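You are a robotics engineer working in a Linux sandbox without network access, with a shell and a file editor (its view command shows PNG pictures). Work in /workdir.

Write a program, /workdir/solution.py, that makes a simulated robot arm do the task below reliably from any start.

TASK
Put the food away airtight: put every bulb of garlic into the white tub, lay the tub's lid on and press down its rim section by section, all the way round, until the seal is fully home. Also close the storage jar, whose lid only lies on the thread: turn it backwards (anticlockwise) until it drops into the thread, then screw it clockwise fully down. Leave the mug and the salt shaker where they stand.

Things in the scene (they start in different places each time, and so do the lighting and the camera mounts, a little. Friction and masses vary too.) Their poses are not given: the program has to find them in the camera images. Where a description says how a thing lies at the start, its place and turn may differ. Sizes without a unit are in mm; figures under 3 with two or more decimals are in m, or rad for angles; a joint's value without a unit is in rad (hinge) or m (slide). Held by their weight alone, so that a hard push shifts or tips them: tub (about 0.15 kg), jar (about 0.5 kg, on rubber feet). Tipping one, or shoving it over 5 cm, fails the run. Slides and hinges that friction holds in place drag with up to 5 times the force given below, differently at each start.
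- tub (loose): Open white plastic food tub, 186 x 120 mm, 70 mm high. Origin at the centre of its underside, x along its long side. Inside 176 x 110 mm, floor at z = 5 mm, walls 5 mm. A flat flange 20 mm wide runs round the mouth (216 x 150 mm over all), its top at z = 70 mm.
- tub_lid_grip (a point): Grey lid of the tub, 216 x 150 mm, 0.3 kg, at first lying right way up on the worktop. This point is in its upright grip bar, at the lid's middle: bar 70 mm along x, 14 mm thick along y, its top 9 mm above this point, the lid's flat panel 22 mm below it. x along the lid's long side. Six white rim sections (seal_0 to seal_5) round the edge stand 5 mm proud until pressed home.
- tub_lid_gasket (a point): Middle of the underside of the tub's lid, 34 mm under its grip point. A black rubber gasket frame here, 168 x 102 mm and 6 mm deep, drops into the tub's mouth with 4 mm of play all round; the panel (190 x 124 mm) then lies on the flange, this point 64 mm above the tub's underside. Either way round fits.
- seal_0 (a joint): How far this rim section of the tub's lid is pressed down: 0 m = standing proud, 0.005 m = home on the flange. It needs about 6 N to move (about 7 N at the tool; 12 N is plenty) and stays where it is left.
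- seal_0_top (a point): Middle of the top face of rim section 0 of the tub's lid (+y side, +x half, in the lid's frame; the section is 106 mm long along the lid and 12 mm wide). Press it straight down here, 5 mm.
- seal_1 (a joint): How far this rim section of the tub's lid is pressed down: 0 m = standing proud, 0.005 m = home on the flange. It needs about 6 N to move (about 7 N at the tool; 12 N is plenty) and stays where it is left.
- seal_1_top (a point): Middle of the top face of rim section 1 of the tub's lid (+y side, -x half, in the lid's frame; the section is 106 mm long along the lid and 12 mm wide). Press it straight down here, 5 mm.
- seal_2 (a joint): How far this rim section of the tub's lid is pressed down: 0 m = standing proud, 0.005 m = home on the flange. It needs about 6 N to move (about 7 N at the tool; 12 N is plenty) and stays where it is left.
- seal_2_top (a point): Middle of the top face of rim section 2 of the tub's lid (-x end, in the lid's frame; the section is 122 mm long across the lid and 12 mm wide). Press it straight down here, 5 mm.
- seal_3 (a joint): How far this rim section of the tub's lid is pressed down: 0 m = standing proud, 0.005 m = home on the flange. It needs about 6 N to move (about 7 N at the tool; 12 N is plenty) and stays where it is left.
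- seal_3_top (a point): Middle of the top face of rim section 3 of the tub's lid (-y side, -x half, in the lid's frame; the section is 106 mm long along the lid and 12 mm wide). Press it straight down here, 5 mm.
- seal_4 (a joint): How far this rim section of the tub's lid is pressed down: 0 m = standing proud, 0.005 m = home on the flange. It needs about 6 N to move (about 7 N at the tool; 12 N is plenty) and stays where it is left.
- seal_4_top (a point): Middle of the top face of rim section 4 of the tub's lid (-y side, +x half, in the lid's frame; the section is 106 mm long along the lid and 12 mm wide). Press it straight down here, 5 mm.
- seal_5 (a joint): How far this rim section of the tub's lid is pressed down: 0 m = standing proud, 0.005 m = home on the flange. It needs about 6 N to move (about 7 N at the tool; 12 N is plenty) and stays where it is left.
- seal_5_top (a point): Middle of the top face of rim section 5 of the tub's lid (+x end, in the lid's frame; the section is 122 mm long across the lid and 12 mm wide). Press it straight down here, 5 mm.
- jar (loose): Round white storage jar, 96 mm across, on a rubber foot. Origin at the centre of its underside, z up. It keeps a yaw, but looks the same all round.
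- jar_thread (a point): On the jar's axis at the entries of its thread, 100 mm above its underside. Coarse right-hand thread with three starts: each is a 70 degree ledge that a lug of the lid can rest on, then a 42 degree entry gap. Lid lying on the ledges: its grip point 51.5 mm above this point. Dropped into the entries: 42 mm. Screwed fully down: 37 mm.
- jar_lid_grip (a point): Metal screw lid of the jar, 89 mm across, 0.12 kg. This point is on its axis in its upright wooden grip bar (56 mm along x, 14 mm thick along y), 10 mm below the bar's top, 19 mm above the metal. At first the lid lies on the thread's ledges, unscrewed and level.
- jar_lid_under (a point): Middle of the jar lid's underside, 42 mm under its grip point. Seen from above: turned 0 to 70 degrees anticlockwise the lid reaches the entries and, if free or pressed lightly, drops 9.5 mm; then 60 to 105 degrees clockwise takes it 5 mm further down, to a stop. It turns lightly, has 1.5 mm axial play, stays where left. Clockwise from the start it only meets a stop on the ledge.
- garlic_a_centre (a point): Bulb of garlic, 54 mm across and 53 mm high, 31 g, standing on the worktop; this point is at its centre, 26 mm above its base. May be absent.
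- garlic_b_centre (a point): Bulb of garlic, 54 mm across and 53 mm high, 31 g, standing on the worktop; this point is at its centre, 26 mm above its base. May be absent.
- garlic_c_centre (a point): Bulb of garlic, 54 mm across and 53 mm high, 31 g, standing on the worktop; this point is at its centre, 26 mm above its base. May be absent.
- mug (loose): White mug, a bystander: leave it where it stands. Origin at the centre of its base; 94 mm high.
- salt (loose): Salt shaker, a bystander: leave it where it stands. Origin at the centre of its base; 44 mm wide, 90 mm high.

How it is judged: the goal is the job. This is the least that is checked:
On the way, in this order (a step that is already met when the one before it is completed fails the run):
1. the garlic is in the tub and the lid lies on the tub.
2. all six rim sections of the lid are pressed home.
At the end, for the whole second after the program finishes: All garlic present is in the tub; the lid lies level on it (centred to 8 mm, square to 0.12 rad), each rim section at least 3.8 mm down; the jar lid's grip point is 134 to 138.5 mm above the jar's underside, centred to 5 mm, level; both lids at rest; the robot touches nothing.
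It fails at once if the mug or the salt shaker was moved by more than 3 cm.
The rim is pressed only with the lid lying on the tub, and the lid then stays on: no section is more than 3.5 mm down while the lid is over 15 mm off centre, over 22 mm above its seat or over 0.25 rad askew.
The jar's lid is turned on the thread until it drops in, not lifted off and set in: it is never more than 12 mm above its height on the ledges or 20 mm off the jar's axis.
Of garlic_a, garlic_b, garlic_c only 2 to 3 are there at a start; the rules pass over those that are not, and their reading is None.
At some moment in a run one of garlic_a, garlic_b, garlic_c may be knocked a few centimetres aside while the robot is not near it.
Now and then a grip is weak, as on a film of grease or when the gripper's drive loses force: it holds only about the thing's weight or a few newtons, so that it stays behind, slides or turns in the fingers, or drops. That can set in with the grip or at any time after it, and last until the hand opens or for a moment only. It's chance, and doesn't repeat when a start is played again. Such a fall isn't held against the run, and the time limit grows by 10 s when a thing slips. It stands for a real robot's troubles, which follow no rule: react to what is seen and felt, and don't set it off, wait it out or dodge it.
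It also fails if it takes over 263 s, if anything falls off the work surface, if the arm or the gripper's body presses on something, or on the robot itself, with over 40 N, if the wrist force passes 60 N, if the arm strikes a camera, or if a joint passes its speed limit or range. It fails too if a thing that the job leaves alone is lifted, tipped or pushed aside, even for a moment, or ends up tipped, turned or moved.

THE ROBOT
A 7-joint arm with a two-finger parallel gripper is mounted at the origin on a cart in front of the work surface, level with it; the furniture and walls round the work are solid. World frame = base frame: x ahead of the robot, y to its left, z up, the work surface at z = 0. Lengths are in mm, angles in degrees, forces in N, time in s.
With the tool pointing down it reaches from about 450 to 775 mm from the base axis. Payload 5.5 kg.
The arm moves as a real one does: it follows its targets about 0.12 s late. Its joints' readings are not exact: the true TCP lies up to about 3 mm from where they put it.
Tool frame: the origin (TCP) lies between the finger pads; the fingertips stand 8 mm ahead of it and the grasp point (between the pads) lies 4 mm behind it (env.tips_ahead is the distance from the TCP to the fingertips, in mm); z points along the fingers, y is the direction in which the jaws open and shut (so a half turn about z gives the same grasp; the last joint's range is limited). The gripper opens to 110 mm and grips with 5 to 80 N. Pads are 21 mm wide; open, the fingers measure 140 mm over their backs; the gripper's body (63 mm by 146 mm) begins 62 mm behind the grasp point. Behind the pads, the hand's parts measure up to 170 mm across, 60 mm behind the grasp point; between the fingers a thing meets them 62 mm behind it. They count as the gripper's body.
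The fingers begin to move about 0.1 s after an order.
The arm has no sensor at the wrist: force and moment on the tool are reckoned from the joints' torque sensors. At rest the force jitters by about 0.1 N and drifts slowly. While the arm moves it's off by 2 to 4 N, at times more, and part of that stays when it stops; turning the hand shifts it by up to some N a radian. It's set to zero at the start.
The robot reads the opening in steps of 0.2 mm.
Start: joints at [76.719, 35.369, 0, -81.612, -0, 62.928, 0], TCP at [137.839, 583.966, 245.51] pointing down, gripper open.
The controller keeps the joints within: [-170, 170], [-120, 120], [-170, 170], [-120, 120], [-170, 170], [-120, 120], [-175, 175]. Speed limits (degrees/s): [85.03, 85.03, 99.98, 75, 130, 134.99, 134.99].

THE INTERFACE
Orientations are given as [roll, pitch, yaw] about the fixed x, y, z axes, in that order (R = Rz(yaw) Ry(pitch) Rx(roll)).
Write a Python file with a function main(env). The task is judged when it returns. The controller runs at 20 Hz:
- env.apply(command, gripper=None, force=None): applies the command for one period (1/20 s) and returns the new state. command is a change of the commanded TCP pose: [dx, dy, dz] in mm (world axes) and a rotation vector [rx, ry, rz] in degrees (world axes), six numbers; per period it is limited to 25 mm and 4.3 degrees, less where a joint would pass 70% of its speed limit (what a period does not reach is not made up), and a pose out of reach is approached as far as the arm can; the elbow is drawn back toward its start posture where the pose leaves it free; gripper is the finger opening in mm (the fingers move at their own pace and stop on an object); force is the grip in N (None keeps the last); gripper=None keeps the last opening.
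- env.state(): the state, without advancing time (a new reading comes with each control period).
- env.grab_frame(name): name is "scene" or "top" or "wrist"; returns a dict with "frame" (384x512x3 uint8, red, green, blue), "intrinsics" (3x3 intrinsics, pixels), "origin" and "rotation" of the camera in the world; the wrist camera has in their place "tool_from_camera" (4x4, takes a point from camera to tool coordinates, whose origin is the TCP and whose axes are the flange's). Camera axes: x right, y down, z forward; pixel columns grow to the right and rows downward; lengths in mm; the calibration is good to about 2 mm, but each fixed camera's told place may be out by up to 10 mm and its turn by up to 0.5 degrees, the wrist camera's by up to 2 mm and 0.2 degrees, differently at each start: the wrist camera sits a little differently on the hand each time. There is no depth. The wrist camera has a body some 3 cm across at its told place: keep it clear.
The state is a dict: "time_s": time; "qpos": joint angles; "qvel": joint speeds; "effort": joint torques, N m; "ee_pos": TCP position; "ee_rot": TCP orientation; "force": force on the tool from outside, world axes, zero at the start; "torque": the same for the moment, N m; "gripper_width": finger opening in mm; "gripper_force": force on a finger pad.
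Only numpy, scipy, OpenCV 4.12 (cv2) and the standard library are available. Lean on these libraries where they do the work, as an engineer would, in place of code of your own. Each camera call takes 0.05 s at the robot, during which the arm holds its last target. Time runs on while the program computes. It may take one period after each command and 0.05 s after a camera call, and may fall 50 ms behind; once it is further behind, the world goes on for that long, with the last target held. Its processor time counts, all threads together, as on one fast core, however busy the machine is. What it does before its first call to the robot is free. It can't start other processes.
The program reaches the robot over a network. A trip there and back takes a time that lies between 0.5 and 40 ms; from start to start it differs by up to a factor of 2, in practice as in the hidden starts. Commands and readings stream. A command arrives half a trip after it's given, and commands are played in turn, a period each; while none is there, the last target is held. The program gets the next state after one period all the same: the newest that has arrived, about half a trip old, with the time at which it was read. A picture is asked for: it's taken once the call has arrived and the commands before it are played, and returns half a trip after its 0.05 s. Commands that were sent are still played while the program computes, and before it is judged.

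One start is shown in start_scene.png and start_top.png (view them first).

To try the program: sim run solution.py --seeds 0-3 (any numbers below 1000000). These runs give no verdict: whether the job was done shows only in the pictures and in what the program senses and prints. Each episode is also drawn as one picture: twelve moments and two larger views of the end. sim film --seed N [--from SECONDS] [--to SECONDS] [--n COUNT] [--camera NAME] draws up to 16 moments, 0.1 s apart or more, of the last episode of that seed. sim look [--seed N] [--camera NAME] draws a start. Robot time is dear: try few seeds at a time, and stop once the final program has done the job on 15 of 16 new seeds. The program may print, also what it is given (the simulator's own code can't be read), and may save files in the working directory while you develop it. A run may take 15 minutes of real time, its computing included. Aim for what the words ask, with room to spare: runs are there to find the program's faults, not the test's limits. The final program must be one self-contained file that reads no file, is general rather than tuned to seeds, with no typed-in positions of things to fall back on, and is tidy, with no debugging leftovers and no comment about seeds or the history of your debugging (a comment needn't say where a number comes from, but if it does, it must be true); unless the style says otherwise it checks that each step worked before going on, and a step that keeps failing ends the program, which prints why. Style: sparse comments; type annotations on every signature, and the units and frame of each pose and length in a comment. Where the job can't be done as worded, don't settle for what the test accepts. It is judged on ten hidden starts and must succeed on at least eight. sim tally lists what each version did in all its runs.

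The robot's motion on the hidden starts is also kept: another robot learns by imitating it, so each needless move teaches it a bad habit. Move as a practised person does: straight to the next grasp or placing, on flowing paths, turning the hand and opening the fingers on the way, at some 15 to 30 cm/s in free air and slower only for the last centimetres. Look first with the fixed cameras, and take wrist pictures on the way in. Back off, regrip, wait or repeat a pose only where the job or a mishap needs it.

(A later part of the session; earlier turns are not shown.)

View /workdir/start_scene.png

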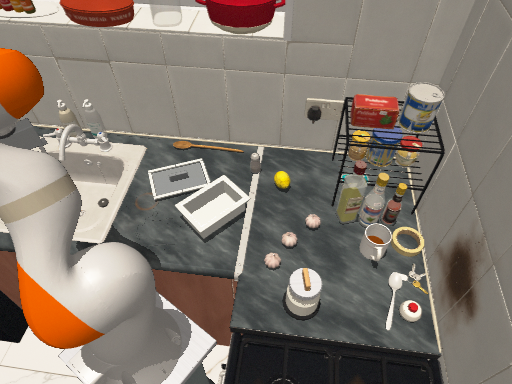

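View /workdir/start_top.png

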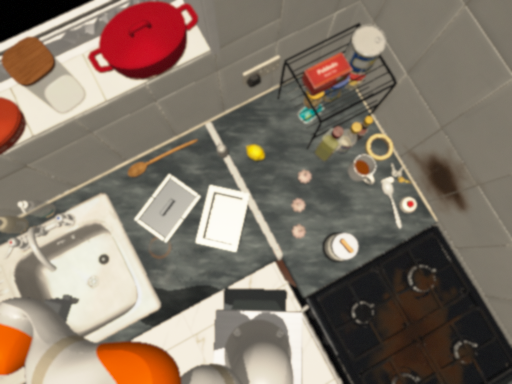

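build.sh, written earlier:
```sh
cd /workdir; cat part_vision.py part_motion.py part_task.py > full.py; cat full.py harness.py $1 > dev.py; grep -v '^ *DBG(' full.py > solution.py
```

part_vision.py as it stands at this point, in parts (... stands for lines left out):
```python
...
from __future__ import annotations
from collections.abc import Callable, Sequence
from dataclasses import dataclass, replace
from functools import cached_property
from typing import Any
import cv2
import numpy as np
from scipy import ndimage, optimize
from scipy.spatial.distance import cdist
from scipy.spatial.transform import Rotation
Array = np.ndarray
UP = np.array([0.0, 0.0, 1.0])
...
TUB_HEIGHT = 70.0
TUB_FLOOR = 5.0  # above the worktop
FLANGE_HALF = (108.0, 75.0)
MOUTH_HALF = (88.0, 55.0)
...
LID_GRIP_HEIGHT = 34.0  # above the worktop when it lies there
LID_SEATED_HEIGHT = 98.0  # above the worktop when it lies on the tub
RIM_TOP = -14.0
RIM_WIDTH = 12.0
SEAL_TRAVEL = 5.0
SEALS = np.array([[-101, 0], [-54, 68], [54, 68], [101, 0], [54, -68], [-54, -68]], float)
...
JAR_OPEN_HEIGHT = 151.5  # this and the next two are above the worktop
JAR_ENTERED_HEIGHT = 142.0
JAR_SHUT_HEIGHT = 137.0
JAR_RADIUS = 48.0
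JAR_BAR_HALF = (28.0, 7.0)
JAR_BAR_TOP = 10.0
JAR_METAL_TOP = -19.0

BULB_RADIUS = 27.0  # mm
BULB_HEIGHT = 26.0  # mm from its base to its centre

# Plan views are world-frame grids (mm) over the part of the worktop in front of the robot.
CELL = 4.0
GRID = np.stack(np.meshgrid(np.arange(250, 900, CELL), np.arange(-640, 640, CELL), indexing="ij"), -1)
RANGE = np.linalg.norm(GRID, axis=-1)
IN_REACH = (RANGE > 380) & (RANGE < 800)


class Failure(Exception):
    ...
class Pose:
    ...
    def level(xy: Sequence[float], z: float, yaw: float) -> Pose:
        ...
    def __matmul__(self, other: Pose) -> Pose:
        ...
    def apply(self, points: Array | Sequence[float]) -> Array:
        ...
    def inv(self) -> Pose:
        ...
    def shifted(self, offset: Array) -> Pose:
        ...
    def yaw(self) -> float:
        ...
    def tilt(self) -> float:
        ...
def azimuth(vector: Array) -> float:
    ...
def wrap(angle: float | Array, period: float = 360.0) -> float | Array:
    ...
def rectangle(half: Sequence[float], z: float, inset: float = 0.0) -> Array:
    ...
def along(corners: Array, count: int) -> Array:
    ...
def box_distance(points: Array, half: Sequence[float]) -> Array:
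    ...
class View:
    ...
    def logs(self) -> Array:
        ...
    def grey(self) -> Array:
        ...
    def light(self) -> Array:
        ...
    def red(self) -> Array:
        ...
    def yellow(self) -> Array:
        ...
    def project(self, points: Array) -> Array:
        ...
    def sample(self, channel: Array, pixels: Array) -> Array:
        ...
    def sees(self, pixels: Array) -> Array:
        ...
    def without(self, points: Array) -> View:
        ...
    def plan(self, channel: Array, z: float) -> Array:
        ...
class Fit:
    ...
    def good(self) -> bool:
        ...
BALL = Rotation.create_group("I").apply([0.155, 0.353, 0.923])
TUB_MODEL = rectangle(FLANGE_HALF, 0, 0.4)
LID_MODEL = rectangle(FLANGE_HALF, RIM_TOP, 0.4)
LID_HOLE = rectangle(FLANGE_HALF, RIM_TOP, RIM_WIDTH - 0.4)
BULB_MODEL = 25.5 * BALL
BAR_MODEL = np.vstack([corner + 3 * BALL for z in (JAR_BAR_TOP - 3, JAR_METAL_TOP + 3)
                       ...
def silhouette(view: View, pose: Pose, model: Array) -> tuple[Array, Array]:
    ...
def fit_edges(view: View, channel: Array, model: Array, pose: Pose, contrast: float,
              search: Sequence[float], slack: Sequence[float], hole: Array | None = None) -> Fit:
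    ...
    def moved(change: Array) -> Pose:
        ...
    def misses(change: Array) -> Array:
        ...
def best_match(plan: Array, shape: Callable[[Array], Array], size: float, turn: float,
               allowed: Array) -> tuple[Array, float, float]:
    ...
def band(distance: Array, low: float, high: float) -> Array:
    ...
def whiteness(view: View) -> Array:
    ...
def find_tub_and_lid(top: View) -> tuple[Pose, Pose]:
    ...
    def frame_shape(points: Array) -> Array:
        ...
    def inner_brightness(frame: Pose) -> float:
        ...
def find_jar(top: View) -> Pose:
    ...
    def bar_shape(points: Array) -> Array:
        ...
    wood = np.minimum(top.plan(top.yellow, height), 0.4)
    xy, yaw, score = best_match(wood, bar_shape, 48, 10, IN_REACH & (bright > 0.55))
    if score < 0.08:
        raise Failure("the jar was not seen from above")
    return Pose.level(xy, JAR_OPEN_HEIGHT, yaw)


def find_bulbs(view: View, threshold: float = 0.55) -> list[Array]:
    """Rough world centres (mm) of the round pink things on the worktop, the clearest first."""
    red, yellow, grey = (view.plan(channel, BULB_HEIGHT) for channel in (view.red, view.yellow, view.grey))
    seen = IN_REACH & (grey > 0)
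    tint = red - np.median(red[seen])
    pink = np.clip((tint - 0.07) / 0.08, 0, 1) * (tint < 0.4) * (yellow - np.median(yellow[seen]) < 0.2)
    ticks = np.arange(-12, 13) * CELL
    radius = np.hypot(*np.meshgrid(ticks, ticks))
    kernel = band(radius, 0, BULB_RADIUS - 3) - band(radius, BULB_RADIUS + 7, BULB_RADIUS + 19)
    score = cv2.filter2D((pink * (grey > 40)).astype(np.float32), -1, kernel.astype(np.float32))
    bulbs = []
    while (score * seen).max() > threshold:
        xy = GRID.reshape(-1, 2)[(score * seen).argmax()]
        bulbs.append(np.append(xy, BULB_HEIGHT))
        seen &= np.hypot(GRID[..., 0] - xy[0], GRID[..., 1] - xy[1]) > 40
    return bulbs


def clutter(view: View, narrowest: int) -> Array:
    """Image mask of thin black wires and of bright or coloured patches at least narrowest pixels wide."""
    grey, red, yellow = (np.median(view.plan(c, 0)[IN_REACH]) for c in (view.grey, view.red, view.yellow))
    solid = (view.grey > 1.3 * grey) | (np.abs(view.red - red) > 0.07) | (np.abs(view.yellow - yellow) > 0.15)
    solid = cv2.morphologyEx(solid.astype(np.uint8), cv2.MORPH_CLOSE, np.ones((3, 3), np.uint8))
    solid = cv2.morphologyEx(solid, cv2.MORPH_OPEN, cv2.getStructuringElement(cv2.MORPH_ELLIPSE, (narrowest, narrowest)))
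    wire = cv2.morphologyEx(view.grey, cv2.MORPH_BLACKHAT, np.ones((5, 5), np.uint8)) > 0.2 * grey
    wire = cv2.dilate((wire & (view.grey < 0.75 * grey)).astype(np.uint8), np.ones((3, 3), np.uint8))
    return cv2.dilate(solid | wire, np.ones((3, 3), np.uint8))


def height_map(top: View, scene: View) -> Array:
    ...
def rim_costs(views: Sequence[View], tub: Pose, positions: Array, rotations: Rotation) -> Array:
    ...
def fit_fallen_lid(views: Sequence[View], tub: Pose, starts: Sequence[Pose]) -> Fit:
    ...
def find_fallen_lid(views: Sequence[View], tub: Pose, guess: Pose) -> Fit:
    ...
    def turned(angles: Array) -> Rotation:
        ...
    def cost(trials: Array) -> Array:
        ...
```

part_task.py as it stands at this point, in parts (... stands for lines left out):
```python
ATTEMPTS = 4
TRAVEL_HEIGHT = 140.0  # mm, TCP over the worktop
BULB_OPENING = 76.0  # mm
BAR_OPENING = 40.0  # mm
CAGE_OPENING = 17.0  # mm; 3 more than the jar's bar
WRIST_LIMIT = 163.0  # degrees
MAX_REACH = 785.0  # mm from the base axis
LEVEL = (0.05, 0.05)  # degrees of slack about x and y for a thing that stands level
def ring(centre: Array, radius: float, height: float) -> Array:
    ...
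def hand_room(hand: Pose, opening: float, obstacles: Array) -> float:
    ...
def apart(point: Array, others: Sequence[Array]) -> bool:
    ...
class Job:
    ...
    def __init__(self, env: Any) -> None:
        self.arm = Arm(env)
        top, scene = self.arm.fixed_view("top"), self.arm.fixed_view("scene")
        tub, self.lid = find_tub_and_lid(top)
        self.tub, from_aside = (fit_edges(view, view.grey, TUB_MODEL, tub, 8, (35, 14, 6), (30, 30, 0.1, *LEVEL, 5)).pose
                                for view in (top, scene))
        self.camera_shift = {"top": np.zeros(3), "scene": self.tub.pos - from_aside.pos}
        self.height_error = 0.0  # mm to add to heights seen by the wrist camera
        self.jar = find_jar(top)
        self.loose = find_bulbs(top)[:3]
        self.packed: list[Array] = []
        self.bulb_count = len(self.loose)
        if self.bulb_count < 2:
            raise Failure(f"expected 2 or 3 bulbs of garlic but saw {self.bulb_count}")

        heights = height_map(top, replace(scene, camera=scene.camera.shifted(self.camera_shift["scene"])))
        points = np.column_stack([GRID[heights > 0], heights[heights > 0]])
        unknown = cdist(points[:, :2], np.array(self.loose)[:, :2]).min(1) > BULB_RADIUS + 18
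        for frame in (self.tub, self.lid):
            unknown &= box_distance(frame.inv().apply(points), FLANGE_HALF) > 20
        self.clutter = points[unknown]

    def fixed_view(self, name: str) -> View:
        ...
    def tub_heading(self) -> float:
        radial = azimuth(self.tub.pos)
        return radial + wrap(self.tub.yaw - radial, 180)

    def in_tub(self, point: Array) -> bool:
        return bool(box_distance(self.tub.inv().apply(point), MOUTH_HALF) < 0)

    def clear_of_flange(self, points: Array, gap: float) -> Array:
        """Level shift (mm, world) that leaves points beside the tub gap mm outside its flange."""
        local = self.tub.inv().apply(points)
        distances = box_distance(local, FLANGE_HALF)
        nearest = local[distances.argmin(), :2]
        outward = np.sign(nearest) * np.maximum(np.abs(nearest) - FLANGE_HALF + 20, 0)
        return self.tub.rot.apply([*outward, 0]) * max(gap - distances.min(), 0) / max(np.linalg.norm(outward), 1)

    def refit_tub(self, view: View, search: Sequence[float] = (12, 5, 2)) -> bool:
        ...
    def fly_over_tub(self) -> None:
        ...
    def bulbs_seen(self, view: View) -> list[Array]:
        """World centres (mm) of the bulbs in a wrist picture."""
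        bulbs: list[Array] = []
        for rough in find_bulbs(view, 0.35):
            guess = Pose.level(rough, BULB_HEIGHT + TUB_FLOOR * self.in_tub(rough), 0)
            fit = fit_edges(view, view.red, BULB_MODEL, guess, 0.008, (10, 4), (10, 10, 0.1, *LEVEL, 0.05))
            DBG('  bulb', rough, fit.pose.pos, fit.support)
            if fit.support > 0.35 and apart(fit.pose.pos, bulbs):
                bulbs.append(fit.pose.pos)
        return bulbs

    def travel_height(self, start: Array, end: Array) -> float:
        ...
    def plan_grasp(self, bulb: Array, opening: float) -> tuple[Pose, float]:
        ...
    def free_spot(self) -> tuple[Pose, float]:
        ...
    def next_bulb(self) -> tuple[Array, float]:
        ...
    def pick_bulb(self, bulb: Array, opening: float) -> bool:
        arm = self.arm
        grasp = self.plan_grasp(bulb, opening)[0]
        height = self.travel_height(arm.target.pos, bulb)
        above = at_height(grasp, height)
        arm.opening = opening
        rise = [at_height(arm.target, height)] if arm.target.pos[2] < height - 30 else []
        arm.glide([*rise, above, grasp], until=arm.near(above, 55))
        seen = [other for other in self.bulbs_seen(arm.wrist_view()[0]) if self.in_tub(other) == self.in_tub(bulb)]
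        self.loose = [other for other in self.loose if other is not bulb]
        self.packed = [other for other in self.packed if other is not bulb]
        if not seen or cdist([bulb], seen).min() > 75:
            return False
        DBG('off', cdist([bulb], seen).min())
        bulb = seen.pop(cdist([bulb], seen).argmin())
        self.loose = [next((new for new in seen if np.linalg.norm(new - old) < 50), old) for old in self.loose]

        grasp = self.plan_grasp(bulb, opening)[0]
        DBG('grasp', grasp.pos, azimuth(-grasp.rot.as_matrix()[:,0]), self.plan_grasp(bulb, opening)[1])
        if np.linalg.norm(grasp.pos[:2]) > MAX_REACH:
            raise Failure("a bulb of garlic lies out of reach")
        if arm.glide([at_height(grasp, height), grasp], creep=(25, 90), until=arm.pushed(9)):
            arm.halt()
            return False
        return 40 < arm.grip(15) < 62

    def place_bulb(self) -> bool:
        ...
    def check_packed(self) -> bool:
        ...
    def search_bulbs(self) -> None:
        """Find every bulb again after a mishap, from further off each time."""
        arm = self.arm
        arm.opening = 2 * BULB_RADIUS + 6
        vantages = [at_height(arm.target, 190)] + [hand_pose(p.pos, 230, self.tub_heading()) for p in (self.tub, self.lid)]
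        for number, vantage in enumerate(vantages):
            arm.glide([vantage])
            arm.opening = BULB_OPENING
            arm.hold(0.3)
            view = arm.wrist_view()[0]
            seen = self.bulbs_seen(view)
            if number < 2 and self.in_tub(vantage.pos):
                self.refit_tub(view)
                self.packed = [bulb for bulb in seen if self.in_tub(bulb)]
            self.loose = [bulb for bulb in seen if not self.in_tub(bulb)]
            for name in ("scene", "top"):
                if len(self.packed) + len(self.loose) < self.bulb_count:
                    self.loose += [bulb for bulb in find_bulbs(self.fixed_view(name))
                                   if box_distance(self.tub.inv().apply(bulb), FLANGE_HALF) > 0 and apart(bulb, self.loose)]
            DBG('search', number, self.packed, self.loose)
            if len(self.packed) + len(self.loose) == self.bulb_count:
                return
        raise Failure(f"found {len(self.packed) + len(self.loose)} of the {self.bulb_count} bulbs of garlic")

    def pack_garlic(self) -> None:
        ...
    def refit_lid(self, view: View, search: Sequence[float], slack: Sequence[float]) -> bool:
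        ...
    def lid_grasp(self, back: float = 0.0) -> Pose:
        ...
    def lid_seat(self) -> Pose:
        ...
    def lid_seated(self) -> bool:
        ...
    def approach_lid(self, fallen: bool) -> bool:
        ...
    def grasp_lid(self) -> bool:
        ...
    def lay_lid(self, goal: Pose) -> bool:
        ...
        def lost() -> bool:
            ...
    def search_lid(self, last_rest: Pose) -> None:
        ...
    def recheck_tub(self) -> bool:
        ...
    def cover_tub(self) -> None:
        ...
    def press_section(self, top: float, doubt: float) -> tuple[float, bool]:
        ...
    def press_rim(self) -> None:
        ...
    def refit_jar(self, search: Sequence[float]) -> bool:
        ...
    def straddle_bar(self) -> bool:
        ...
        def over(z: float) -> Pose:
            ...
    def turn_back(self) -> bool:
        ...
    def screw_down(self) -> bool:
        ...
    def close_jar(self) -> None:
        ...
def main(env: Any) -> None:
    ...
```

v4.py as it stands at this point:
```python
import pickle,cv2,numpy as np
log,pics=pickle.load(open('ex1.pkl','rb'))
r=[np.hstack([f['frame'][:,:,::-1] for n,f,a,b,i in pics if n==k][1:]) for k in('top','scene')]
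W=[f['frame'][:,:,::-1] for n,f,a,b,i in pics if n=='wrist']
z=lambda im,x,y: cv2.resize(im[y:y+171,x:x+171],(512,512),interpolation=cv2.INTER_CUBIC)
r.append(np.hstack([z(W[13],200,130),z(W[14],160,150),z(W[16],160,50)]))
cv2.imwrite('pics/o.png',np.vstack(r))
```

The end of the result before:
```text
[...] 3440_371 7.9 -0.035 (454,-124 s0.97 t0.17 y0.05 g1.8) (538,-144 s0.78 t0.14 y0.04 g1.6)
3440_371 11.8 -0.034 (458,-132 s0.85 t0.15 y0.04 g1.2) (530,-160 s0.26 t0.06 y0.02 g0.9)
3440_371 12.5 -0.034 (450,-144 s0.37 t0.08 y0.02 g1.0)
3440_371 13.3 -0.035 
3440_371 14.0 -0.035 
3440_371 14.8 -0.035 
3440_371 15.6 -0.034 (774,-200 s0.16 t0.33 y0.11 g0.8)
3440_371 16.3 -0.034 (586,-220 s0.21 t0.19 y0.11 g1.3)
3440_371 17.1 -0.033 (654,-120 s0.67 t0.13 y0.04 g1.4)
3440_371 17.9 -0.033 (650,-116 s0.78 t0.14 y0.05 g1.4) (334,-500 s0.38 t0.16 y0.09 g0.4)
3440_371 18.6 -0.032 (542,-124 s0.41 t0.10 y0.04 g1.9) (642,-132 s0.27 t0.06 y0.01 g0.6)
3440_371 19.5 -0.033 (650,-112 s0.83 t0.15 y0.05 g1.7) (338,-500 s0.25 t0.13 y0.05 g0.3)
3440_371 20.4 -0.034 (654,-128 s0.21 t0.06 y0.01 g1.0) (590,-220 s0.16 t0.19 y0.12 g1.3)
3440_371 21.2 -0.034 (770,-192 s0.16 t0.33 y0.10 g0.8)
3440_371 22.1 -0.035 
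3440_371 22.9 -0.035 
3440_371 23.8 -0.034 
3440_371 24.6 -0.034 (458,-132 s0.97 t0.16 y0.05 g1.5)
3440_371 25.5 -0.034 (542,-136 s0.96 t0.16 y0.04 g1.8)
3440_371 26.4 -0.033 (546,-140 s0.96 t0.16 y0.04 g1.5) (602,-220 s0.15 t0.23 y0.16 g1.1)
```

```bash
cd /workdir; python3 - <<'E'
s=open('part_vision.py').read()
old=s[s.index("def find_bulbs"):s.index("def clutter")]
new='''def find_bulbs(view: View, region: Array, redness: float, threshold: float) -> list[Array]:
    """Rough world centres (mm) of the round pink things in a region of GRID, the clearest first.

    redness is the least log ratio of red to green, over the region's own, that counts as pink.
    """
    red, yellow, grey = (view.plan(channel, BULB_HEIGHT) for channel in (view.red, view.yellow, view.grey))
    seen = region & (grey > 25) & (view.plan(view.clear, BULB_HEIGHT) > 0.99)
    if not seen.any():
        return []
    tint = red - np.percentile(red[seen], 25)
    pale = (tint < 0.28) & (yellow - np.median(yellow[seen]) < 0.17) & (grey > max(40, 0.5 * np.median(grey[seen])))
    pink = (np.clip((tint - redness) / 0.04, 0, 1) * pale).astype(np.float32)
    ticks = np.arange(-12, 13) * CELL
    radius = np.hypot(*np.meshgrid(ticks, ticks))
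    kernel = band(radius, 0, BULB_RADIUS - 3) - band(radius, BULB_RADIUS + 7, BULB_RADIUS + 19)
    score = cv2.filter2D(pink, -1, kernel.astype(np.float32), borderType=cv2.BORDER_CONSTANT) * region
    bulbs = []
    while score.max() > threshold:
        xy = GRID.reshape(-1, 2)[score.argmax()]
        bulbs.append(np.append(xy, BULB_HEIGHT))
        DBG('  bulb', xy, float(score.max()))
        score[np.hypot(GRID[..., 0] - xy[0], GRID[..., 1] - xy[1]) < 40] = 0
    return bulbs


'''
s=s.replace(old,new)
s=s.replace("BULB_HEIGHT = 26.0  # mm from its base to its centre\n","BULB_HEIGHT = 26.0  # mm from its base to its centre\nPINK_ON_WORKTOP = 0.095  # log ratio of red to green over the background's\nPINK_IN_TUB = 0.035\n")
open('part_vision.py','w').write(s)
s=open('part_task.py').read()
s=s.replace("find_bulbs(top)[:3]","find_bulbs(top, IN_REACH, PINK_ON_WORKTOP, 0.55)[:3]")
s=s.replace("""        for rough in find_bulbs(view, 0.35):
""","""        inside = self.from_tub(MOUTH_HALF) < 0
        for rough in find_bulbs(view, inside, PINK_IN_TUB, 0.35) + find_bulbs(view, IN_REACH & ~inside, PINK_ON_WORKTOP, 0.4):
""")
s=s.replace("""                    self.loose += [bulb for bulb in find_bulbs(self.fixed_view(name))
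                                   if box_distance(self.tub.inv().apply(bulb), FLANGE_HALF) > 0 and apart(bulb, self.loose)]
""","""                    found = find_bulbs(self.fixed_view(name), IN_REACH & (self.from_tub(MOUTH_HALF) > 20), PINK_ON_WORKTOP, 0.55)
                    self.loose += [bulb for bulb in found if apart(bulb, self.loose)]
""")
s=s.replace("""    def clear_of_flange(""","""    def from_tub(self, half: Sequence[float]) -> Array:
        \"\"\"Signed distance (mm) of each GRID cell from a rectangle in the tub's frame.\"\"\"
        return box_distance((GRID - self.tub.pos[:2]) @ self.tub.rot.as_matrix()[:2, :2], half)

    def clear_of_flange(""")
open('part_task.py','w').write(s)
E
sh build.sh; cat > t16.py <<'E'
exec(open('t5.py').read())
import glob,full
L=[]
full.DBG=lambda *a:L.append(a)
def show(v,reg,r):
    L.clear(); find_bulbs(v,reg,r,.17); return ' '.join('(%d,%d %.2f)'%(*a[1],a[2]) for a in L)
for f in sorted(glob.glob('d/r3*.pkl')):
    k=f[3:-4]; p=load(k)[1]
    print(k,'top  ',show(at(p,0,'top'),IN_REACH,PINK_ON_WORKTOP),'|| scene',show(at(p,0,'scene'),IN_REACH,PINK_ON_WORKTOP))
for k,tb in [('3321_430',(629,157.7,7.8)),('3316_421',(555.8,71,-11.1)),('3566_310',(527,53,-5.8)),('3354_364',(517.5,137.5,-7.8))]:
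    j=Job.__new__(Job); j.tub=Pose.level(tb,70,tb[2]); ins=j.from_tub(MOUTH_HALF)<0
    for q in load(k)[1][2:]:
        if q[3]['time_s']<23 or q[0]!='wrist': v=view(q); print(k,q[0],round(q[3]['time_s'],1),'IN',show(v,ins,PINK_IN_TUB) if q[0]=='wrist' else '','OUT',show(v,IN_REACH&~ins,PINK_ON_WORKTOP))
E
python3 t16.py
```

```text
3316_421 top   (426,-136 1.00) (634,-128 0.99) (546,-156 0.98) (542,-564 0.35) (326,376 0.29) (334,336 0.18) || scene (546,-160 1.00) (634,-136 1.00) (426,-140 1.00) (670,172 0.35) (694,-320 0.29) (322,340 0.26) (554,-564 0.19)
3317_482 top   (638,-164 0.89) (554,-164 0.80) (342,376 0.33) (662,-356 0.24) (354,336 0.24) (426,616 0.22) (694,-396 0.18) || scene (646,-164 0.91) (566,-168 0.75) (262,616 0.52) (338,356 0.26) (714,-356 0.22) (710,112 0.22)
3321_430 top   (426,-112 1.00) (658,-160 1.00) (542,-100 0.97) (558,-552 0.24) (718,-340 0.19) || scene (658,-156 1.00) (422,-116 1.00) (538,-100 0.94) (718,-348 0.22)
3329_437 top   (654,-104 0.90) (542,-148 0.88) (430,-132 0.82) || scene (654,-112 0.80) (542,-152 0.79) (430,-140 0.72) (662,280 0.34) (690,160 0.30) (322,348 0.29) (690,108 0.29) (570,180 0.28) (634,176 0.21) (670,-296 0.20) (506,76 0.17)
3330_411 top   (438,-116 1.00) (546,-112 1.00) (674,-104 1.00) (354,384 0.36) (562,-556 0.19) (510,-372 0.18) (646,-344 0.17) || scene (422,-116 1.00) (534,-108 1.00) (662,-100 1.00) (758,144 0.53) (334,372 0.31) (662,-352 0.25) (454,-344 0.25)
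3354_364 top   (434,-96 1.00) (550,-96 1.00) (638,-96 1.00) (550,-556 0.22) (430,-336 0.21) (662,-288 0.20) || scene (434,-108 1.00) (638,-112 1.00) (546,-112 1.00) (698,-300 0.21)
3389_259 top   (550,-164 0.99) (662,-136 0.99) (422,-160 0.98) (346,364 0.28) (558,-572 0.21) || scene (670,-124 1.00) (426,-148 0.99) (554,-156 0.87) (334,372 0.27) (690,-344 0.23) (718,160 0.18)
3440_371 top   (458,-120 1.00) (654,-104 1.00) (546,-132 0.99) (354,372 0.32) (562,-564 0.30) || scene (642,-96 1.00) (442,-116 0.96) (530,-128 0.96) (694,180 0.27) (326,376 0.27) (598,-224 0.22) (342,336 0.21)
3458_376 top   (534,-104 1.00) (426,-112 0.99) (550,-556 0.22) || scene (430,-112 0.77) (542,-104 0.74) (622,0 0.26) (626,40 0.20)
3545_534 top   (454,-112 1.00) (542,-160 1.00) (342,376 0.30) (562,-556 0.21) (354,336 0.20) (658,-356 0.18) || scene (438,-116 0.98) (526,-156 0.94) (326,364 0.25) (682,-360 0.24)
3566_310 top   (670,-96 1.00) (546,-112 1.00) (442,-156 0.99) (358,376 0.26) (562,-560 0.24) || scene (430,-164 1.00) (534,-116 1.00) (658,-104 1.00) (702,116 0.36) (330,364 0.26) (694,-364 0.24) (346,324 0.18)
3572_442 top   (542,-100 0.99) (438,-100 0.96) (642,-132 0.90) (334,380 0.30) (350,340 0.22) (538,-556 0.20) (638,-296 0.17) || scene (538,-104 0.95) (642,-136 0.90) (442,-104 0.79) (318,368 0.23) (682,-296 0.22)
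3588_370 top   (530,-112 1.00) (430,-136 1.00) (338,368 0.34) (558,-572 0.29) (666,-328 0.18) || scene (426,-128 1.00) (526,-104 1.00) (334,356 0.30) (674,164 0.28) (674,-336 0.22)
3321_430 wrist 2.8 IN  OUT (542,-96 0.92)
3321_430 wrist 4.2 IN  OUT (426,-124 0.98) (546,-108 0.96)
3321_430 wrist 9.4 IN (678,168 0.80) OUT 
3321_430 wrist 10.4 IN (682,168 0.91) OUT (546,-108 1.00) (662,-168 1.00)
3321_430 wrist 15.0 IN (682,164 0.95) (570,148 0.95) OUT (542,144 0.18)
3321_430 wrist 16.1 IN (566,136 0.25) OUT (662,-164 0.97)
3321_430 wrist 21.0 IN (566,148 0.86) (682,164 0.86) (618,156 0.61) OUT (542,144 0.24)
3321_430 wrist 21.8 IN (566,148 0.84) (682,168 0.76) (622,156 0.63) OUT 
3321_430 scene 21.8 IN  OUT (286,616 0.26) (718,-348 0.23)
3321_430 top 21.9 IN  OUT (578,240 0.38) (554,272 0.36) (342,380 0.32) (558,-552 0.23) (718,-344 0.18)
3321_430 scene 30.2 IN  OUT (718,-348 0.23) (286,608 0.23)
3321_430 top 30.2 IN  OUT (586,208 0.49) (554,256 0.41) (590,96 0.36) (342,380 0.32) (558,-552 0.24) (446,0 0.22) (718,-340 0.19)
3321_430 scene 38.5 IN  OUT (718,-352 0.23) (290,612 0.23)
3321_430 top 38.5 IN  OUT (586,208 0.49) (558,252 0.40) (594,96 0.34) (342,380 0.31) (558,-552 0.24) (450,0 0.22) (718,-340 0.18)
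3321_430 scene 49.9 IN  OUT (282,612 0.25) (718,-348 0.23) (766,-228 0.18)
3321_430 top 50.0 IN  OUT (586,208 0.49) (558,256 0.40) (590,96 0.32) (342,380 0.31) (558,-552 0.24) (446,12 0.20) (718,-344 0.18)
3321_430 scene 58.2 IN  OUT (718,-348 0.24) (290,612 0.22)
3321_430 top 58.3 IN  OUT (586,208 0.49) (554,256 0.41) (594,96 0.36) (342,380 0.31) (558,-552 0.24) (450,0 0.23) (718,-344 0.20)
3321_430 scene 66.6 IN  OUT (718,-348 0.24) (290,608 0.22)
3321_430 top 66.6 IN  OUT (586,208 0.50) (554,256 0.40) (594,96 0.36) (342,380 0.32) (558,-552 0.24) (450,0 0.22) (718,-340 0.19)
3321_430 scene 74.9 IN  OUT (290,608 0.24) (718,-344 0.23) (766,-228 0.17)
3321_430 top 75.0 IN  OUT (586,208 0.50) (558,252 0.41) (590,96 0.36) (342,380 0.32) (558,-552 0.24) (450,0 0.22) (718,-340 0.19)
3321_430 scene 83.2 IN  OUT (718,-348 0.24) (286,608 0.22) (766,-228 0.17)
3321_430 top 83.3 IN  OUT (586,208 0.49) (554,256 0.41) (590,96 0.36) (342,380 0.32) (558,-552 0.24) (450,0 0.21) (718,-340 0.19)
3321_430 scene 83.4 IN  OUT (718,-348 0.24) (290,612 0.23) (766,-228 0.17)
3321_430 top 83.5 IN  OUT (586,208 0.49) (554,256 0.41) (594,96 0.36) (342,380 0.32) (558,-552 0.24) (450,0 0.22) (718,-340 0.19)
3316_421 wrist 2.9 IN  OUT (442,-132 1.00) (362,364 0.22) (638,-116 0.18) (550,-140 0.17)
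3316_421 wrist 3.8 IN  OUT (442,-136 0.93) (558,-160 0.82)
3316_421 wrist 8.4 IN (606,56 0.99) OUT (650,-124 0.93) (562,-144 0.60)
3316_421 wrist 9.1 IN (610,56 0.99) OUT (650,-132 0.79) (558,-160 0.70)
3316_421 wrist 13.7 IN (498,80 1.00) (610,56 1.00) OUT 
3316_421 wrist 14.6 IN (610,56 0.92) (502,80 0.76) OUT (650,-132 0.73)
3316_421 wrist 19.1 IN (490,84 0.91) (610,56 0.89) (550,72 0.77) OUT (470,92 0.20)
3316_421 wrist 19.8 IN (610,56 0.88) (490,84 0.82) (550,72 0.71) OUT 
3316_421 wrist 22.3 IN (490,80 0.70) (606,64 0.63) (554,68 0.60) OUT (466,80 0.21) (382,348 0.19)
3316_421 wrist 22.6 IN (490,80 0.69) (554,68 0.63) (606,64 0.44) OUT (466,80 0.22) (378,348 0.19)
3316_421 scene 47.0 IN  OUT (710,-112 0.40) (266,404 0.33) (750,-120 0.33) (790,-116 0.29) (554,-564 0.19)
3316_421 top 47.0 IN  OUT (426,-476 0.39) (394,-508 0.36) (446,-432 0.34) (326,376 0.29) (454,-392 0.29) (358,-528 0.26) (338,336 0.18)
3566_310 wrist 2.9 IN  OUT (538,-112 0.99) (434,-160 0.98) (658,-88 0.64)
3566_310 wrist 3.9 IN  OUT (438,-160 1.00) (538,-116 0.98)
3566_310 wrist 8.5 IN (578,48 0.98) OUT (662,-104 0.97) (538,-116 0.97)
3566_310 wrist 9.0 IN  OUT (662,-100 0.95)
3566_310 wrist 13.8 IN (582,48 0.98) (470,56 0.98) OUT (538,-112 0.99)
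3566_310 wrist 14.3 IN (578,52 0.99) (474,64 0.82) OUT (538,-116 0.99)
3566_310 wrist 18.6 IN (470,56 0.86) (582,48 0.84) (526,52 0.71) OUT 
3566_310 wrist 19.5 IN (466,56 0.87) (526,48 0.69) (578,52 0.57) OUT 
3566_310 wrist 22.8 IN  OUT 
3566_310 scene 44.2 IN  OUT (278,388 0.40) (766,-136 0.38) (266,348 0.33) (262,308 0.28) (302,420 0.22) (562,-564 0.18) (270,268 0.17)
3566_310 top 44.3 IN  OUT (290,-516 0.37) (270,-568 0.36) (498,-440 0.31) (446,-508 0.31) (318,-564 0.27) (354,380 0.27) (398,-536 0.26) (478,-476 0.25) (506,-400 0.22) (306,-640 0.22) (570,-448 0.17)
3354_364 wrist 2.6 IN  OUT (434,-88 0.64)
3354_364 wrist 3.8 IN  OUT (642,-104 0.99) (558,-100 0.92) (446,-100 0.67)
3354_364 wrist 8.3 IN (570,132 0.99) OUT (442,-88 0.65) (550,-88 0.18)
3354_364 wrist 9.1 IN (570,136 0.97) OUT (554,-104 1.00) (434,-96 0.71)
3354_364 wrist 13.8 IN (458,144 0.98) (574,128 0.98) OUT 
3354_364 wrist 14.6 IN (458,152 1.00) (578,136 1.00) OUT (438,-104 0.98)
3354_364 wrist 19.2 IN (454,148 0.88) (574,132 0.87) (514,140 0.77) OUT (430,148 0.19)
3354_364 wrist 20.1 IN (458,136 0.98) (534,132 0.80) (574,132 0.24) OUT 
3354_364 scene 43.8 IN  OUT (434,472 0.61) (434,432 0.53) (654,100 0.51) (442,392 0.41) (454,344 0.36) (690,-4 0.36) (626,4 0.33) (766,8 0.32) (614,104 0.27) (446,512 0.25) (730,-12 0.22) (690,120 0.18)
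3354_364 top 43.9 IN  OUT (346,-416 0.38) (370,-384 0.35) (394,-328 0.32) (314,-440 0.30) (342,384 0.30) (550,-548 0.27) (662,-288 0.20) (354,344 0.19)
```

```bash
cd /workdir; cat > t17.py <<'E'
exec(open('t5.py').read())
ims=[]
for k,xy,z,yaw in [('3316_421',(480.5,-362.8),143.35,-82.6),('3354_364',(427.8,-315.6),140.8,-89.2),('3566_310',(523.8,-375.4),154.6,-67.8)]:
    p=load(k)[1]; top=at(p,0,'top'); sc=at(p,0,'scene'); j=find_jar(top)
    f=fit_edges(top,np.minimum(top.yellow,.3),BAR_MODEL,j,.015,(12,6,4),(20,20,.1,*LEVEL,15))
    print(k,'start yaw',j.yaw,f.pose.yaw,'later',yaw)
    row=[]
    for v in (sc,at(p,99,'scene')):
        c=v.project(np.array([*xy,100.])).astype(int)
        row.append(cv2.resize(v.image[c[1]-35:c[1]+35,c[0]-35:c[0]+35,::-1],None,fx=7,fy=7,interpolation=cv2.INTER_CUBIC))
    ims.append(np.vstack(row))
cv2.imwrite('pics/o.png',np.hstack(ims))
E
python3 t17.py
```

View /workdir/pics/o.png

```text
3316_421 start yaw -89.99999999999999 -83.28988970853598 later -82.6
3354_364 start yaw -89.99999999999999 -85.98241378705318 later -89.2
3566_310 start yaw -70.0 -68.07399061641894 later -67.8
```

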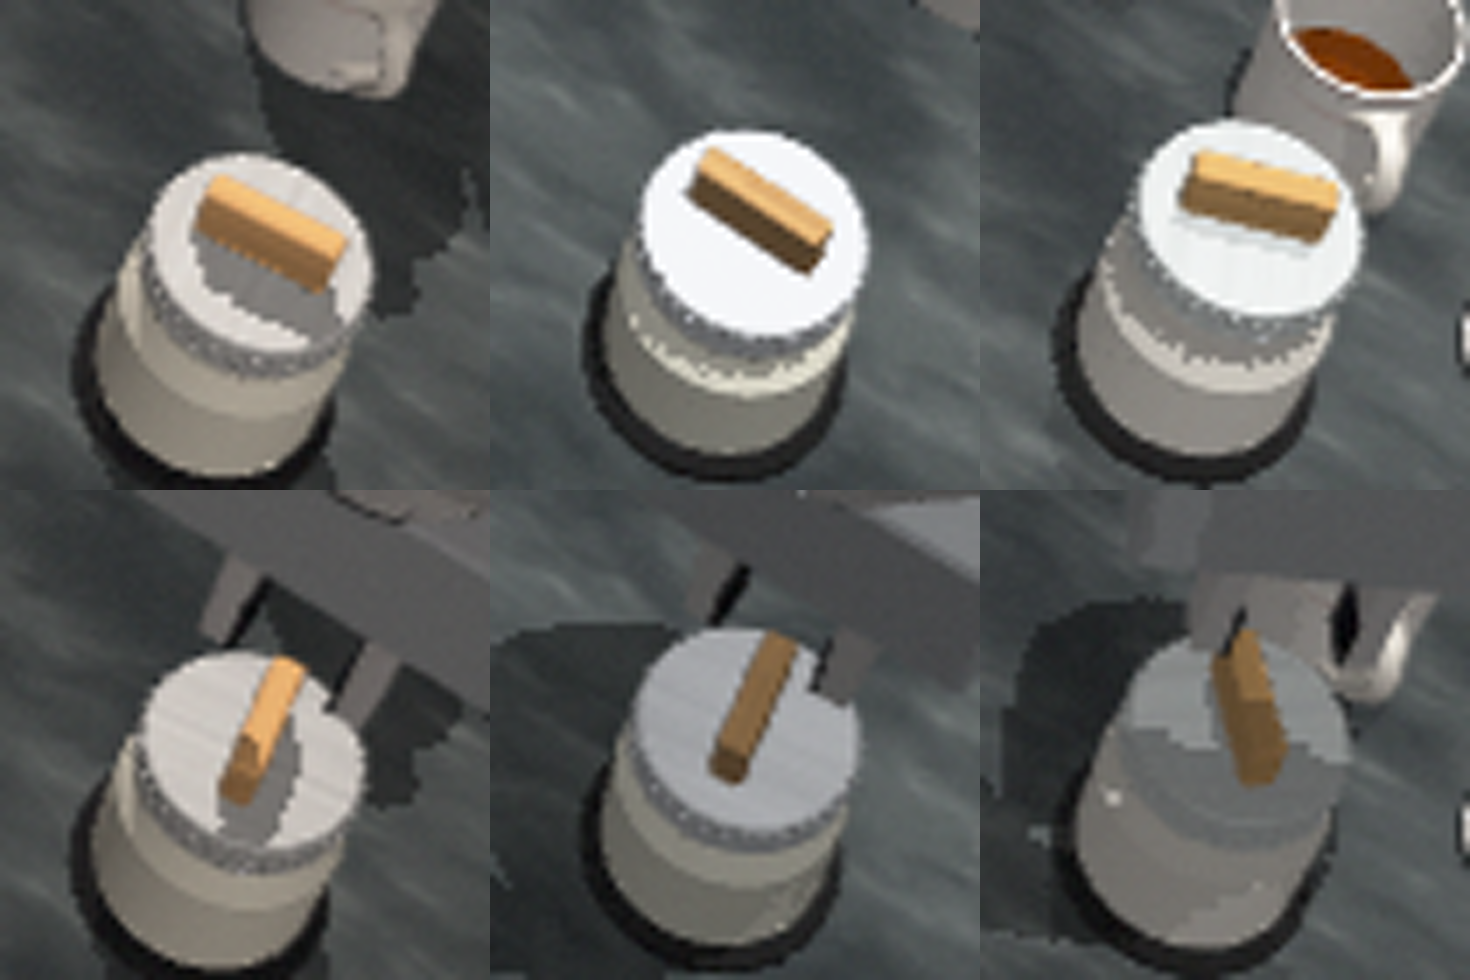

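```bash
cd /workdir; python3 - <<'E'
s=open('part_task.py').read()
s=s.replace("""                    found = find_bulbs(self.fixed_view(name), IN_REACH & (self.from_tub(MOUTH_HALF) > 20), PINK_ON_WORKTOP, 0.55)
                    self.loose += [bulb for bulb in found if apart(bulb, self.loose)]
""","""                    outside = IN_REACH & (self.from_tub(MOUTH_HALF) > 20)
                    found = find_bulbs(self.fixed_view(name), outside, PINK_ON_WORKTOP, 0.62)
                    self.loose += [bulb for bulb in found if apart(bulb, self.loose + self.empty_places)]
""")
s=s.replace("""        self.packed: list[Array] = []
""","""        self.packed: list[Array] = []
        self.empty_places: list[Array] = []  # where a closer look found no bulb
""")
s=s.replace("""        if not seen or cdist([bulb], seen).min() > 75:
            return False""","""        if not seen or cdist([bulb], seen).min() > 75:
            self.empty_places.append(bulb)
            return False""")
s=s.replace("            DBG('  bulb', rough, fit.pose.pos, fit.support)\n","            DBG('  bulb', rough, fit.pose.pos, fit.support)\n")
open('part_task.py','w').write(s)
E
cat > x_jar.py <<'E'

def _main(env):
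    cv2.setNumThreads(1)
    job=Job(env); job.fly_over_tub(); arm=job.arm
    if job.straddle_bar():
        arm.nudge(1.0); arm.hold(.4); t=0
        while t<75 and arm.pad_force<1.6: arm.nudge(0,-1.5); t+=1.5
        DBG('pre-turned',t,arm.pad_force)
        job.jar=Pose.level(job.jar.pos,job.jar.pos[2],arm.heading+8)
    arm.release(BAR_OPENING); arm.glide([at_height(arm.target,230),hand_pose(job.tub.pos,230,job.tub_heading())]); arm.glide([at_height(arm.target,140)])
    job.close_jar(); print('OK')
E
cat > x_gdrop.py <<'E'

_FR={3321:(1,0.5),3316:(0,0.8),3354:(2,0.62),3566:(1,0.9),3330:(2,0.3),3389:(0,0.7),3572:(1,0.75),3329:(2,0.85)}
def _main(env):
    cv2.setNumThreads(1)
    job=Job(env); job.fly_over_tub()
    which,fr=_FR[int(env.pics[0][1]['origin'][0]*10)]; st={'n':0,'a':None}
    def hook(s,c,g,f):
        if g==0 and s.s['gripper_force']>5 and len(job.packed)==which and st['n']==0:
            if st['a'] is None: st['a']=np.array(s.s['ee_pos'][:2])
            a=st['a']; b=job.free_spot()[0].pos[:2]
            if (s.s['ee_pos'][:2]-a)@(b-a)/((b-a)@(b-a))>fr: st['n']=1; DBG('DROP',fr)
        if 0<st['n']<5: st['n']+=1; g=62
        return c,g,f
    env.hook=hook
    job.pack_garlic(); print('OK')
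E
sh build.sh x_jar.py; sim run dev.py --seeds 13,8 | grep -v "  bulb"; sh build.sh x_gdrop.py; sim run dev.py --seeds 11-14 | grep -v "  bulb"
```

```text
seed 13: ran (23.2 s, 0.23 s of it while the program computed)
  peaks (forces smoothed over 0.04 s; joint_speed as a share of its limit): {'wrist_N': 4.59, 'joint_speed': 0.42}
  printed:
    2.86 tub [525.38  56.03  71.86] -5.61 0.99
    4.67 jar [ 523.53 -374.09  151.37] -67.47 1.0
    5.13 jar [ 523.79 -375.5   154.5 ] -67.83 1.0
    6.45 straddle True 133.91
    9.40 pre-turned 75.0 1.87
    14.95 jar [ 522.35 -375.87  149.85] -135.61 1.0
    15.42 jar [ 524.02 -377.23  153.99] -132.87 1.0
    16.73 straddle True 133.97
    18.78 back 79.0
    20.78 screw 95.5 3 3.04 -73.84
    21.63 jar [ 524.23 -378.19  138.31] 40.65 1.0
    OK
    log 3566_310
seed 8: ran (29.33 s, 0.23 s of it while the program computed)
  peaks (forces smoothed over 0.04 s; joint_speed as a share of its limit): {'wrist_N': 6.99, 'joint_speed': 0.44}
  printed:
    2.55 tub [444.05 103.24  71.18] 6.28 0.93
    4.07 jar [ 460.16 -259.21  144.26] 50.72 1.0
    4.58 jar [ 460.54 -256.87  150.68] 49.12 1.0
    6.00 straddle True 133.46
    8.75 pre-turned 69.0 1.65
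    13.35 jar [ 457.66 -255.25  141.31] -11.15 1.0
    13.76 jar [ 460.14 -254.32  151.79] -11.06 1.0
    15.18 straddle True 133.48
    18.57 jar [ 460.99 -256.03  140.58] 99.04 1.0
    The jar's lid is not down yet; taking it again.
    19.74 jar [ 458.94 -255.47  140.03] 99.14 1.0
    23.46 jar [ 460.83 -251.51  142.75] 99.29 1.0
    24.42 straddle False 129.12
    26.92 screw 115.5 3 2.42 148.88
    27.77 jar [ 460.52 -253.09  136.28] 173.78 1.0
    OK
    log 3317_482
seed 8 drawn, picture: /workdir/pics/film_47_8.png
seed 13 drawn, picture: /workdir/pics/film_47_13.png
2 run
seed 11: stopped at 7.12 s: the force at the wrist passed 60 N (7.12 s, 0.28 s of it while the program computed)
  peaks (forces smoothed over 0.04 s; joint_speed as a share of its limit): {'wrist_N': 67.85, 'joint_speed': 0.43}
  printed:
    2.90 tub [555.87  69.54  72.07] -11.88 0.8
    3.81 off 2.8
    3.81 grasp [ 441.7  -135.72   24.  ] -11.88 1.0
    6.62 DROP 0.8
seed 12: ran (20.54 s, 0.25 s of it while the program computed)
  peaks (forces smoothed over 0.04 s; joint_speed as a share of its limit): {'wrist_N': 11.03, 'joint_speed': 0.46}
  printed:
    2.57 tub [516.48 138.81  71.33] -7.68 1.0
    3.58 off 3.83
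    3.58 grasp [ 438.1  -102.34   24.  ] -7.68 1.0
    8.23 tub [518.04 137.73  71.48] -7.81 0.91
    8.23 packed 0 [55.73  2.11]
    9.00 off 1.73
    9.00 grasp [ 554.04 -102.99   24.  ] -7.81 1.0
    13.67 tub [517.69 137.2   71.42] -7.78 0.98
    13.67 packed 0 [-56.15   0.77] [54.4   2.29]
    14.73 off 0.92
    14.73 grasp [ 644.72 -104.48   24.  ] -7.78 1.0
    17.40 DROP 0.62
    A bulb is not where it should be; looking for it.
    19.00 tub [518.65 138.92  71.73] -7.84 1.0
    19.00 search 0 [array([581.34, 139.14,  31.  ]), array([459.2 , 145.58,  31.  ]), array([498.63, 169.98,  31.  ])] []
    OK
    log 3354_364
seed 13: ran (20.54 s, 0.23 s of it while the program computed)
  peaks (forces smoothed over 0.04 s; joint_speed as a share of its limit): {'wrist_N': 20.62, 'joint_speed': 0.47}
  printed:
    2.86 tub [525.38  56.03  71.86] -5.61 0.99
    3.62 off 2.76
    3.62 grasp [ 539.41 -113.75   24.  ] -5.61 0.98
    7.93 tub [527.36  53.31  69.96] -5.82 0.91
    7.93 packed 0 [56.15  2.81]
    8.80 off 5.48
    8.80 grasp [ 440.52 -159.83   24.  ] -5.82 1.0
    11.62 DROP 0.9
    A bulb is not where it should be; looking for it.
    13.32 tub [527.12  53.32  71.42] -6.37 1.0
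    13.32 search 0 [array([581.73,  49.76,  31.  ]), array([473.27,  60.73,  31.  ])] [array([ 658., -100.,   26.])]
    14.50 off 3.84
    14.50 grasp [ 661.79 -100.62   24.  ] -16.37 0.97
    18.97 tub [526.53  53.65  69.7 ] -6.31 1.0
    18.97 packed 0 [-53.91   1.06] [56.64  2.53] [ 5.49 -0.  ]
    OK
    log 3566_310
seed 14: ran (22.21 s, 0.24 s of it while the program computed)
  peaks (forces smoothed over 0.04 s; joint_speed as a share of its limit): {'wrist_N': 11.04, 'joint_speed': 0.52}
  printed:
    2.82 tub [627.62 158.38  71.15] 7.86 0.99
    4.12 off 0.3
    4.12 grasp [ 429.98 -122.49   24.  ] 7.86 1.0
    9.34 tub [628.96 157.73  71.16] 7.77 0.93
    9.34 packed 0 [54.16  1.  ]
    10.41 off 3.96
    10.41 grasp [ 547.63 -105.6    24.  ] 7.77 1.0
    12.92 DROP 0.5
    A bulb is not where it should be; looking for it.
    14.47 tub [629.17 159.19  71.44] 6.54 0.99
    14.47 search 0 [array([567.65, 175.97,  31.  ]), array([681.89, 165.09,  31.  ])] [array([ 658., -168.,   26.])]
    15.79 off 3.86
    15.79 grasp [ 661.24 -165.9    24.  ] 46.54 0.25
    20.66 tub [628.49 159.71  71.07] 6.46 0.95
    20.66 packed 0 [54.45  0.49] [-57.94  24.65] [-6.65 -0.66]
    OK
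    log 3321_430
seed 11 drawn, picture: /workdir/pics/film_51_11.png
seed 12 drawn, picture: /workdir/pics/film_51_12.png
seed 13 drawn, picture: /workdir/pics/film_51_13.png
seed 14 drawn, picture: /workdir/pics/film_51_14.png
4 run
```

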